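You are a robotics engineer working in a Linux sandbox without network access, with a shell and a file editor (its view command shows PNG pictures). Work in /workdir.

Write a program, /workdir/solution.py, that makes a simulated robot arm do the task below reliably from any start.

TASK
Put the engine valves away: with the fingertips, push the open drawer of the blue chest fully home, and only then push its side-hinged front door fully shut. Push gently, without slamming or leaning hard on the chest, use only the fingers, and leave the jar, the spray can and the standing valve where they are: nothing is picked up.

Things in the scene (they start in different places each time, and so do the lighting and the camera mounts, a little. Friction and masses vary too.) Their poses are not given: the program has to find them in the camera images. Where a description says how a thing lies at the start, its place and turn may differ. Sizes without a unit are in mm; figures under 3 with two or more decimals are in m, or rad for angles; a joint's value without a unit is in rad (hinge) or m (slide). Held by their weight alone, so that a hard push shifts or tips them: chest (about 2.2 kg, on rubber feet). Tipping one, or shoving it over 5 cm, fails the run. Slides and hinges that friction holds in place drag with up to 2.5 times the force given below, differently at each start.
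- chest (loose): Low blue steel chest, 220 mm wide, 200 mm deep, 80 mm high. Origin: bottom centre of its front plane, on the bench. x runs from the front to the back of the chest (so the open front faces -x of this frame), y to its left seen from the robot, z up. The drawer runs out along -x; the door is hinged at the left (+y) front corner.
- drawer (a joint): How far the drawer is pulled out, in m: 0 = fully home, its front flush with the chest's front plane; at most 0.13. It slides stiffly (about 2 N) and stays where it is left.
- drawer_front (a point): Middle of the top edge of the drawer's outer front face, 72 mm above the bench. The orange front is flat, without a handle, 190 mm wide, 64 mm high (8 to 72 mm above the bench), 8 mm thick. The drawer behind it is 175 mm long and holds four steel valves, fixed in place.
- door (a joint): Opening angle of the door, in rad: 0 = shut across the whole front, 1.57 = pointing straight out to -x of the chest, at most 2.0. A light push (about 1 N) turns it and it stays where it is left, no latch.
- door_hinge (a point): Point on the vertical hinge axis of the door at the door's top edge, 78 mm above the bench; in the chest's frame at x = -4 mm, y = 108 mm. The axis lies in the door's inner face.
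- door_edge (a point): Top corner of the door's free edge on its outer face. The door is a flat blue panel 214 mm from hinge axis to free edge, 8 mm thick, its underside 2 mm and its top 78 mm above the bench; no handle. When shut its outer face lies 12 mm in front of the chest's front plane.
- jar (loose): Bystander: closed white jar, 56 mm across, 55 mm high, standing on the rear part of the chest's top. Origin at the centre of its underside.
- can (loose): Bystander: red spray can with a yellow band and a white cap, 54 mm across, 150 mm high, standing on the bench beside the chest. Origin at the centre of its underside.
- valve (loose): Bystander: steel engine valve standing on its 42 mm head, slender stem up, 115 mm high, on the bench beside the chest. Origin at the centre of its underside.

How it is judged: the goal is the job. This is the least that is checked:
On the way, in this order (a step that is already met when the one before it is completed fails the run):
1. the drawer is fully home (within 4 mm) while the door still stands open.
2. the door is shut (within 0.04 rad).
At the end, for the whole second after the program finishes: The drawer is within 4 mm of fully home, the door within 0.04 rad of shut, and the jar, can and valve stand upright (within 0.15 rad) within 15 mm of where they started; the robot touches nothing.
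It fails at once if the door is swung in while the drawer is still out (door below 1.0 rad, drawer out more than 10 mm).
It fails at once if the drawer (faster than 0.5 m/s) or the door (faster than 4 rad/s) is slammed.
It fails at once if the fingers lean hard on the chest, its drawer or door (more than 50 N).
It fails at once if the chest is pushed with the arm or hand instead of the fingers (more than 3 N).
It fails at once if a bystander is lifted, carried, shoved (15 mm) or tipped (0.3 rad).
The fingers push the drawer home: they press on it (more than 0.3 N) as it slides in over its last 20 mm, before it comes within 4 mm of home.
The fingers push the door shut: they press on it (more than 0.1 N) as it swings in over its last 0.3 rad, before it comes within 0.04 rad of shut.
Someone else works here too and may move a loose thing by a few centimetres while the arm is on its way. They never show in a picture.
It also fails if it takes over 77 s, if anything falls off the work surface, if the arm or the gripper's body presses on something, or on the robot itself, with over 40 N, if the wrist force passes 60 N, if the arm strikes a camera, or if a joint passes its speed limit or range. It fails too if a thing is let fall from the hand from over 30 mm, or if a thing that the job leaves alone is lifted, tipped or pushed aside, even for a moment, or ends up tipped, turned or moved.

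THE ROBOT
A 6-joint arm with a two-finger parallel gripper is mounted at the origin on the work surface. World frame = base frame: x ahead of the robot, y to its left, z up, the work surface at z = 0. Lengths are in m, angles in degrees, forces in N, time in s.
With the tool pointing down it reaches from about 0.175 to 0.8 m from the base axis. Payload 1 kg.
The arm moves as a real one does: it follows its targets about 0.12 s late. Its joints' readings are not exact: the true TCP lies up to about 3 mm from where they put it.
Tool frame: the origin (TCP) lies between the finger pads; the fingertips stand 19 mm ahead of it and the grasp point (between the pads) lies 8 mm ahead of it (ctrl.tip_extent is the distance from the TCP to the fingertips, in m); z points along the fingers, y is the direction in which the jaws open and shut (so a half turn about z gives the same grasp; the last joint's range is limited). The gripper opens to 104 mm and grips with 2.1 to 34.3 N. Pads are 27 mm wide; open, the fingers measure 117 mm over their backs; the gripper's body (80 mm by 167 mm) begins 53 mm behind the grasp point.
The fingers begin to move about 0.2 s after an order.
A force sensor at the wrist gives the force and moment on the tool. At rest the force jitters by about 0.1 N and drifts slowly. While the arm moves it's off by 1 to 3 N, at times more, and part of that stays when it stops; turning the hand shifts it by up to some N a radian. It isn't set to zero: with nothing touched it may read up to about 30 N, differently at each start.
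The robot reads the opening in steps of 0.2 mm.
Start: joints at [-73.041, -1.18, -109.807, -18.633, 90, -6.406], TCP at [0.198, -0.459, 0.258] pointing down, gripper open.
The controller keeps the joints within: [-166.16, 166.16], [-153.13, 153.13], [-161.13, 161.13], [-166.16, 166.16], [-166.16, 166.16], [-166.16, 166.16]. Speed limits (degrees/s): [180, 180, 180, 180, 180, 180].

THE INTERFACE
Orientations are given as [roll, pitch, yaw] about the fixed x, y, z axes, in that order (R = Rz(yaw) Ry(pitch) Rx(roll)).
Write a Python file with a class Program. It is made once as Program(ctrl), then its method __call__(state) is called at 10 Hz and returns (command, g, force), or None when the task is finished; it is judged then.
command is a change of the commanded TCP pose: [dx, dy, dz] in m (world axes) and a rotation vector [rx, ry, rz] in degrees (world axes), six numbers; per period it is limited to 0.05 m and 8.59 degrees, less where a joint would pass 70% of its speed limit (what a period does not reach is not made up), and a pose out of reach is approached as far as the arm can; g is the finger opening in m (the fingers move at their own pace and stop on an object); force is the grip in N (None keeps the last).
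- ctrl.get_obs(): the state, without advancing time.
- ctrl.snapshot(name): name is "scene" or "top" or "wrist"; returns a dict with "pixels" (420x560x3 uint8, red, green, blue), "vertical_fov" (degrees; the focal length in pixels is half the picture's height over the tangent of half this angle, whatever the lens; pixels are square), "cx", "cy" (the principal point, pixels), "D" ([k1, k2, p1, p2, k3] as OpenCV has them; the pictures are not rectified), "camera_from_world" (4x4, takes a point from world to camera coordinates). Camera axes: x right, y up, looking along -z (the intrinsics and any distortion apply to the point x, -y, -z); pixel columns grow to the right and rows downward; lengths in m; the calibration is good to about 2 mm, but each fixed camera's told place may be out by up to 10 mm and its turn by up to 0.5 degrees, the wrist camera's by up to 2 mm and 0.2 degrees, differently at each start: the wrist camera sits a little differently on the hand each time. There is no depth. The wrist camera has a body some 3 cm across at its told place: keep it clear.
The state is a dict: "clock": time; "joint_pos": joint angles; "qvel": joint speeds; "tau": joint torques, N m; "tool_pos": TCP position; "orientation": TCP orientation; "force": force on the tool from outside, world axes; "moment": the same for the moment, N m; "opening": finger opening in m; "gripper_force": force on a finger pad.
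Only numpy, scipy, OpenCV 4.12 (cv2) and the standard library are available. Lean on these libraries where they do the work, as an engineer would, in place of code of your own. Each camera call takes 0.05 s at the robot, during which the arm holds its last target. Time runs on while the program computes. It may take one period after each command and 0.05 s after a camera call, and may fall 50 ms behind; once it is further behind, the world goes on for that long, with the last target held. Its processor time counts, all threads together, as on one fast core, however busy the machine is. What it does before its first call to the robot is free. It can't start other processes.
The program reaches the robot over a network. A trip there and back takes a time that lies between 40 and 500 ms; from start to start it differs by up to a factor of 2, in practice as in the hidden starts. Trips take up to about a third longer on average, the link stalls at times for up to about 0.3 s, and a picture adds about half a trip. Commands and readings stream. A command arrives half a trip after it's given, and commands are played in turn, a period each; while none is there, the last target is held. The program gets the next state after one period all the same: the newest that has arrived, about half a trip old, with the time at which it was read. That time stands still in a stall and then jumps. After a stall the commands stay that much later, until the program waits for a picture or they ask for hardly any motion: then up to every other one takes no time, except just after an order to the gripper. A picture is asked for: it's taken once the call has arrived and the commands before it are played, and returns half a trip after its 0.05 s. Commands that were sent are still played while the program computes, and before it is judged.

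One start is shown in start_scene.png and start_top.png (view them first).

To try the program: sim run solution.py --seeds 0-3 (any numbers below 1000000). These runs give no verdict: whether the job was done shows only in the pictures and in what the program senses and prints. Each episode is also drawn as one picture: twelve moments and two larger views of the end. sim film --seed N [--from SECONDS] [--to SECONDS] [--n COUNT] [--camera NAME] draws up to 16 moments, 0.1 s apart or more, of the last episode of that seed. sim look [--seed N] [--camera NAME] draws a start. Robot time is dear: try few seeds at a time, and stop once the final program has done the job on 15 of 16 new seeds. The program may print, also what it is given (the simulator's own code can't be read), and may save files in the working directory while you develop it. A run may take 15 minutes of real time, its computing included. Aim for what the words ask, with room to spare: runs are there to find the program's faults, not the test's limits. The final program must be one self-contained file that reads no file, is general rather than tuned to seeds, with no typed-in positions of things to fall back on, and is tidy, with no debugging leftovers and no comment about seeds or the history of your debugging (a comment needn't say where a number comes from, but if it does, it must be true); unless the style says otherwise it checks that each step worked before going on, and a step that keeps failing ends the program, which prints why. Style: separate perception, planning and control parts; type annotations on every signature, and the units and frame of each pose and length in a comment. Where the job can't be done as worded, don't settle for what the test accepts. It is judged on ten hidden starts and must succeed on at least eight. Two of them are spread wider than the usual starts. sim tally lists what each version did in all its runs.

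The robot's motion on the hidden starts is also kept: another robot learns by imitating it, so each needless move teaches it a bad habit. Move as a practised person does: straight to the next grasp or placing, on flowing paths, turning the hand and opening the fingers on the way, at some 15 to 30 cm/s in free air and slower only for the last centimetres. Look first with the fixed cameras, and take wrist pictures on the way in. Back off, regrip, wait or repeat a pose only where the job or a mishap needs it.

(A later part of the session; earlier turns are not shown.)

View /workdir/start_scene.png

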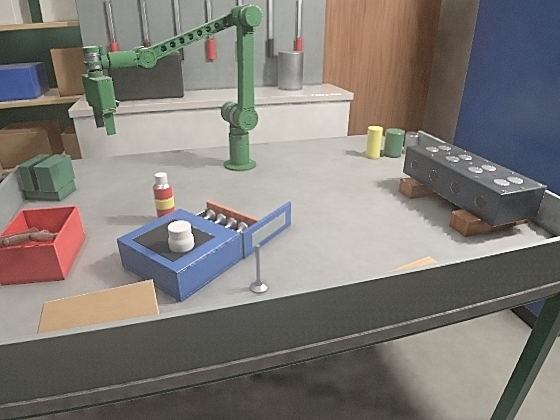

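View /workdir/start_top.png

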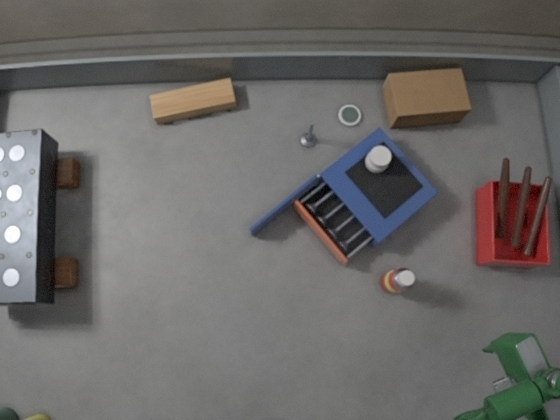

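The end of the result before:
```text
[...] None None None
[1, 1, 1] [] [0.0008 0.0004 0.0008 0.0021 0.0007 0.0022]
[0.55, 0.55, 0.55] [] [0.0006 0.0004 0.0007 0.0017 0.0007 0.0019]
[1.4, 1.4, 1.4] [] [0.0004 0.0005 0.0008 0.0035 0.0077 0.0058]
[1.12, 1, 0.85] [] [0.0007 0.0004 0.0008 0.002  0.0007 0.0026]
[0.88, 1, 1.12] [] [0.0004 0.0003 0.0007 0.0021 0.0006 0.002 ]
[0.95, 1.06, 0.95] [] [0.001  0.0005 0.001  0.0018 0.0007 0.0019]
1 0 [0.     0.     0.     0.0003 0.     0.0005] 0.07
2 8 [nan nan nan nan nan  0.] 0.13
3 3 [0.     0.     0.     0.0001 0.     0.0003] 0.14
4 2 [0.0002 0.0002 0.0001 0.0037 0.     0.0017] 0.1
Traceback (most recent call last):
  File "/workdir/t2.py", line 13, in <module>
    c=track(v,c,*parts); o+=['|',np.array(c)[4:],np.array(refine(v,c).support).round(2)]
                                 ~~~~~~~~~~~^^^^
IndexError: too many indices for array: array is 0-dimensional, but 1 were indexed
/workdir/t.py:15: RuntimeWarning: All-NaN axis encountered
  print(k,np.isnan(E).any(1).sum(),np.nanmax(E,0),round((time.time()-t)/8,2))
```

```bash
cd /workdir; sim run solution.py --seeds 100-107
```

```text
seed 100: ran (14.35 s, 0.33 s of it while the program computed)
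  peaks (forces smoothed over 0.04 s; joint_speed as a share of its limit): {'wrist_N': 7.5, 'joint_speed': 0.24}
  printed:
    The drawer is home and the door is shut.
seed 101: ran (14.3 s, 0.14 s of it while the program computed)
  peaks (forces smoothed over 0.04 s; joint_speed as a share of its limit): {'wrist_N': 10.36, 'joint_speed': 0.22}
  printed:
    The drawer is home and the door is shut.
seed 102: ran (14.37 s, 0.14 s of it while the program computed)
  peaks (forces smoothed over 0.04 s; joint_speed as a share of its limit): {'wrist_N': 7.04, 'joint_speed': 0.29}
  printed:
    The drawer is home and the door is shut.
seed 103: ran (14.39 s, 0.27 s of it while the program computed)
  peaks (forces smoothed over 0.04 s; joint_speed as a share of its limit): {'wrist_N': 9.45, 'joint_speed': 0.29}
  printed:
    The drawer is home and the door is shut.
seed 104: ran (14.07 s, 0.09 s of it while the program computed)
  peaks (forces smoothed over 0.04 s; joint_speed as a share of its limit): {'wrist_N': 8.22, 'joint_speed': 0.31}
  printed:
    The drawer is home and the door is shut.
seed 105: ran (14.52 s, 0.32 s of it while the program computed)
  peaks (forces smoothed over 0.04 s; joint_speed as a share of its limit): {'wrist_N': 8.84, 'joint_speed': 0.25}
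  printed:
    The drawer is home and the door is shut.
seed 106: ran (13.81 s, 0.22 s of it while the program computed)
  peaks (forces smoothed over 0.04 s; joint_speed as a share of its limit): {'wrist_N': 14.66, 'joint_speed': 0.23}
  printed:
    The drawer is home and the door is shut.
seed 107: ran (13.91 s, 0.16 s of it while the program computed)
  peaks (forces smoothed over 0.04 s; joint_speed as a share of its limit): {'wrist_N': 14.62, 'joint_speed': 0.24}
  printed:
    The drawer is home and the door is shut.
seed 100 drawn, picture: /workdir/pics/film_35_100.png
seed 101 drawn, picture: /workdir/pics/film_35_101.png
seed 102 drawn, picture: /workdir/pics/film_35_102.png
seed 103 drawn, picture: /workdir/pics/film_35_103.png
seed 104 drawn, picture: /workdir/pics/film_35_104.png
seed 105 drawn, picture: /workdir/pics/film_35_105.png
seed 106 drawn, picture: /workdir/pics/film_35_106.png
seed 107 drawn, picture: /workdir/pics/film_35_107.png
8 run
```

```bash
cd /workdir; sim run solution.py --seeds 108-115 | grep -v drawn; cat > fin.py <<'E'
import cv2,numpy as np,glob,subprocess
T=[];W=[]
for s in range(100,116):
    f=cv2.imread(glob.glob(f'pics/film_*_{s}.png')[0])
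    a=cv2.imread(subprocess.run(['sim','look','--seed',str(s),'--camera','top'],capture_output=True,text=True).stdout.split()[-1])
    b=cv2.resize(f[675:,600:],(560,420),interpolation=cv2.INTER_AREA); g=lambda x:cv2.cvtColor(x,cv2.COLOR_BGR2GRAY)[70:320,130:460]
    T.append(cv2.resize(np.dstack([g(a),g(a),g(b)]),None,fx=1.5,fy=1.5,interpolation=cv2.INTER_CUBIC)); W.append(f[675:900,30:570])
for n,I in (('m.png',T),('m2.png',W)): cv2.imwrite(n,np.vstack([np.hstack(I[i:i+4]) for i in range(0,16,4)]))
E
python3 fin.py
```

View /workdir/m.png

View /workdir/m2.png

```text
seed 108: ran (14.91 s, 0.16 s of it while the program computed)
  peaks (forces smoothed over 0.04 s; joint_speed as a share of its limit): {'wrist_N': 9.81, 'joint_speed': 0.25}
  printed:
    The drawer is home and the door is shut.
seed 109: ran (14.32 s, 0.23 s of it while the program computed)
  peaks (forces smoothed over 0.04 s; joint_speed as a share of its limit): {'wrist_N': 8.07, 'joint_speed': 0.26}
  printed:
    The drawer is home and the door is shut.
seed 110: ran (13.82 s, 0.29 s of it while the program computed)
  peaks (forces smoothed over 0.04 s; joint_speed as a share of its limit): {'wrist_N': 9.97, 'joint_speed': 0.22}
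  printed:
    The drawer is home and the door is shut.
seed 111: ran (13.95 s, 0.29 s of it while the program computed)
  peaks (forces smoothed over 0.04 s; joint_speed as a share of its limit): {'wrist_N': 18.68, 'joint_speed': 0.26}
  printed:
    The drawer is home and the door is shut.
seed 112: ran (14.49 s, 0.13 s of it while the program computed)
  peaks (forces smoothed over 0.04 s; joint_speed as a share of its limit): {'wrist_N': 13.28, 'joint_speed': 0.27}
  printed:
    The drawer is home and the door is shut.
seed 113: ran (12.99 s, 0.15 s of it while the program computed)
  peaks (forces smoothed over 0.04 s; joint_speed as a share of its limit): {'wrist_N': 9.82, 'joint_speed': 0.27}
  printed:
    The drawer is home and the door is shut.
seed 114: ran (14.22 s, 0.35 s of it while the program computed)
  peaks (forces smoothed over 0.04 s; joint_speed as a share of its limit): {'wrist_N': 9.47, 'joint_speed': 0.21}
  printed:
    The drawer is home and the door is shut.
seed 115: ran (14.49 s, 0.38 s of it while the program computed)
  peaks (forces smoothed over 0.04 s; joint_speed as a share of its limit): {'wrist_N': 12.03, 'joint_speed': 0.25}
  printed:
    The drawer is home and the door is shut.
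8 run
```

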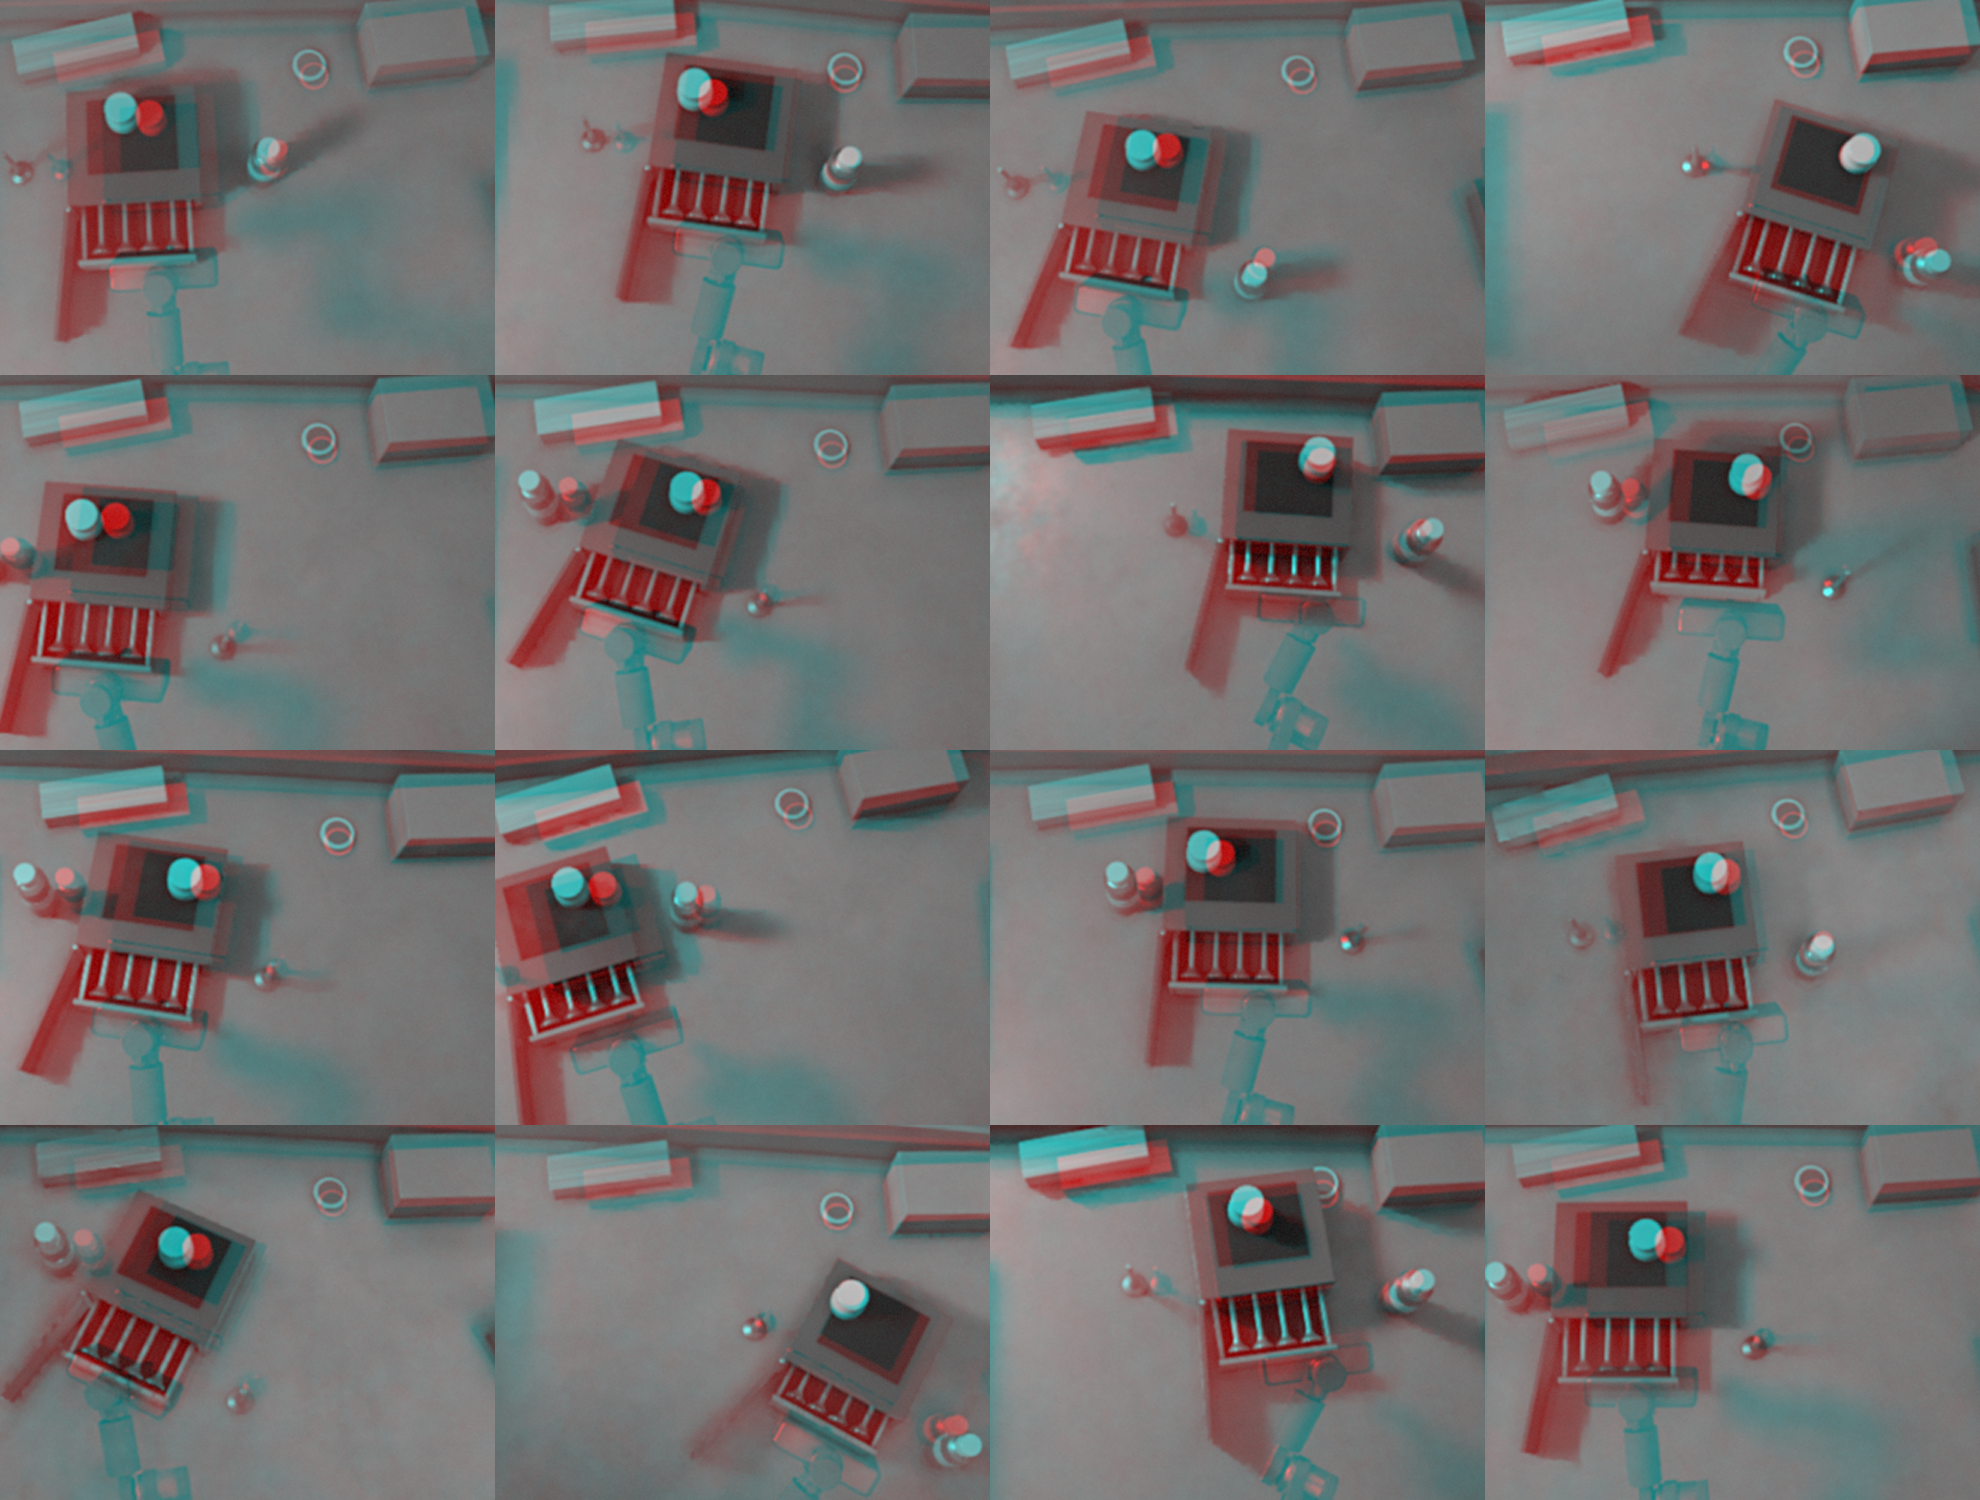

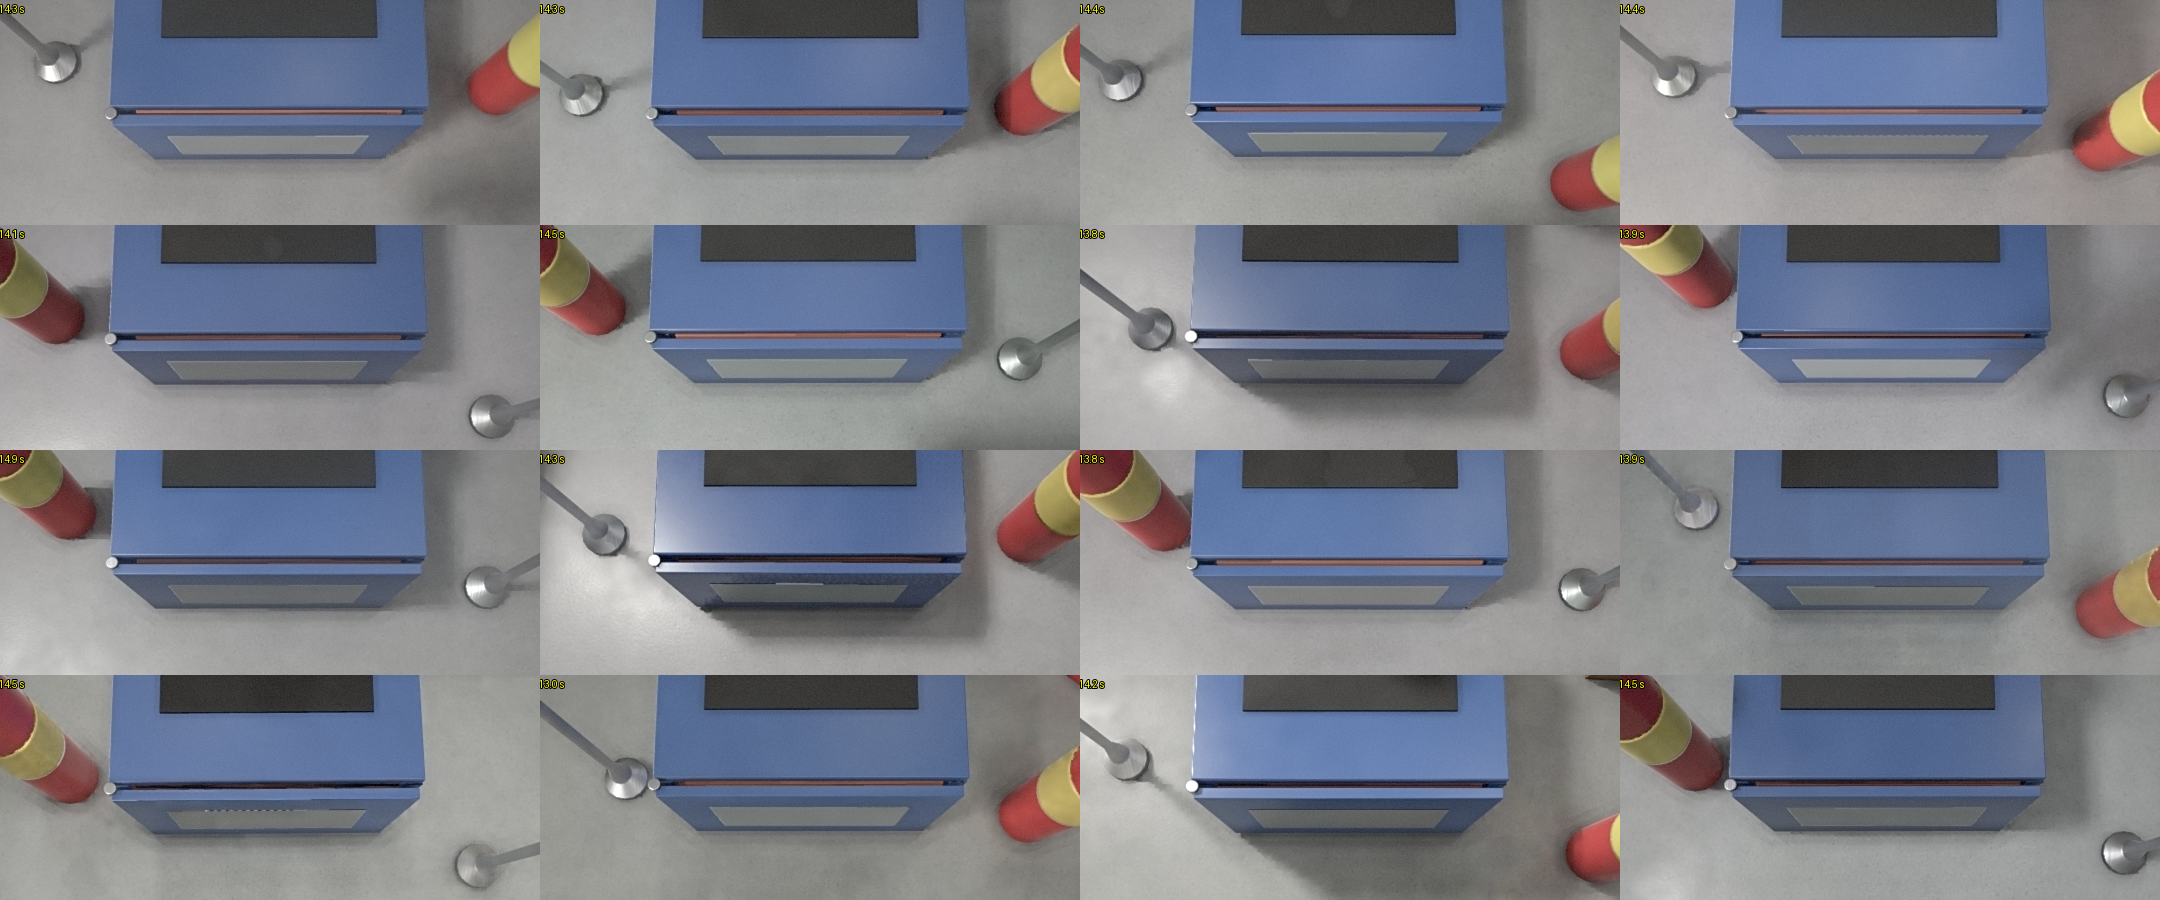

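```bash
cd /workdir; cat > fin.py <<'E'
import cv2,numpy as np,subprocess
T=[]
for s in range(100,116):
    o=subprocess.run(['sim','film','--seed',str(s),'--camera','top','--n','2'],capture_output=True,text=True).stdout
    f=cv2.imread(o.split()[-1]); h=f.shape[0]; w=h*4//3
    if s==100: print(f.shape)
    g=lambda x:cv2.resize(cv2.cvtColor(x,cv2.COLOR_BGR2GRAY),(840,630),interpolation=cv2.INTER_CUBIC)[105:480,195:690]
    a,b=g(f[:,:w]),g(f[:,w:2*w]); T.append(np.dstack([a,a,b]))
cv2.imwrite('m.png',np.vstack([np.hstack(T[i:i+4]) for i in range(0,16,4)]))
E
python3 fin.py; sim tally | tail -20
```

View /workdir/m.png

```text
(450, 1200, 3)
version 1, grab.py: 2 runs, on seeds 0-1; peak wrist force 0 N, highest fall 0 mm, largest shift of a thing to be left alone 0 mm
version 2, grab.py: 12 runs, on seeds 0-11; peak wrist force 0 N, highest fall 0 mm, largest shift of a thing to be left alone 0 mm
version 3, ex1.py: 1 runs, on seeds 0; peak wrist force 16 N, highest fall 0 mm, largest shift of a thing to be left alone 2 mm
version 4, dev.py: 4 runs, on seeds 0-3; peak wrist force 17 N, highest fall 0 mm, largest shift of a thing to be left alone 1 mm
version 5, dev.py: 6 runs, on seeds 4-9; peak wrist force 18 N, highest fall 0 mm, largest shift of a thing to be left alone 0 mm
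version 6, f1.py: 1 runs, on seeds 7; peak wrist force 18 N, highest fall 0 mm, largest shift of a thing to be left alone 2 mm
version 7, f2.py: 1 runs, on seeds 10; peak wrist force 15 N, highest fall 0 mm, largest shift of a thing to be left alone 2 mm
version 8, solution.py as it stands: 16 runs, on seeds 100-115; peak wrist force 19 N, highest fall 0 mm, largest shift of a thing to be left alone 1 mm
```

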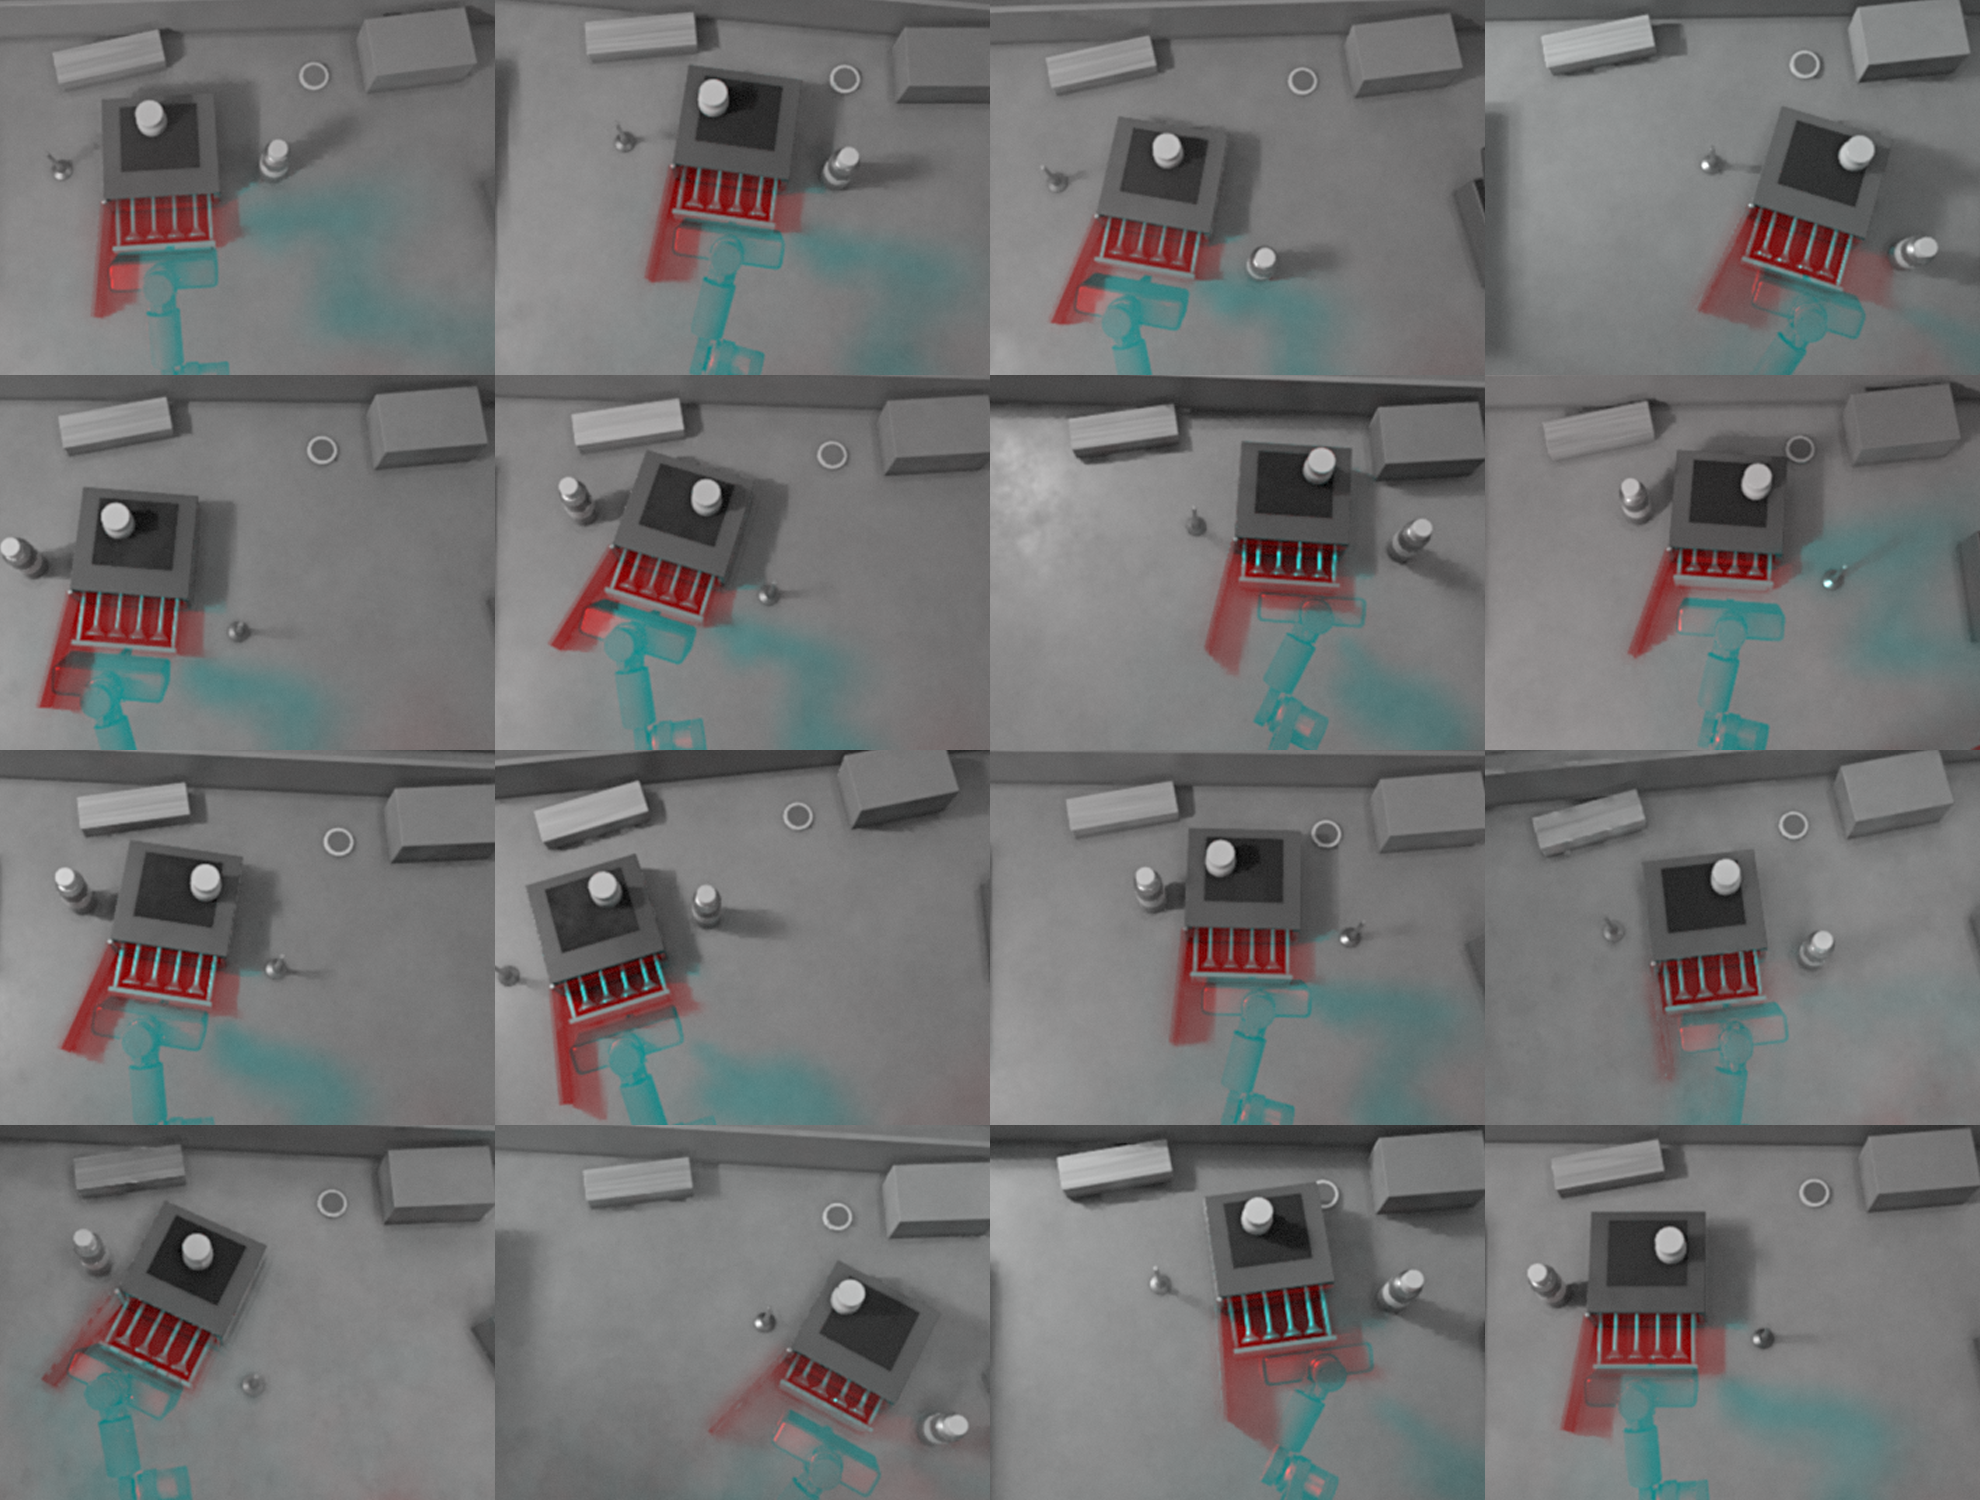

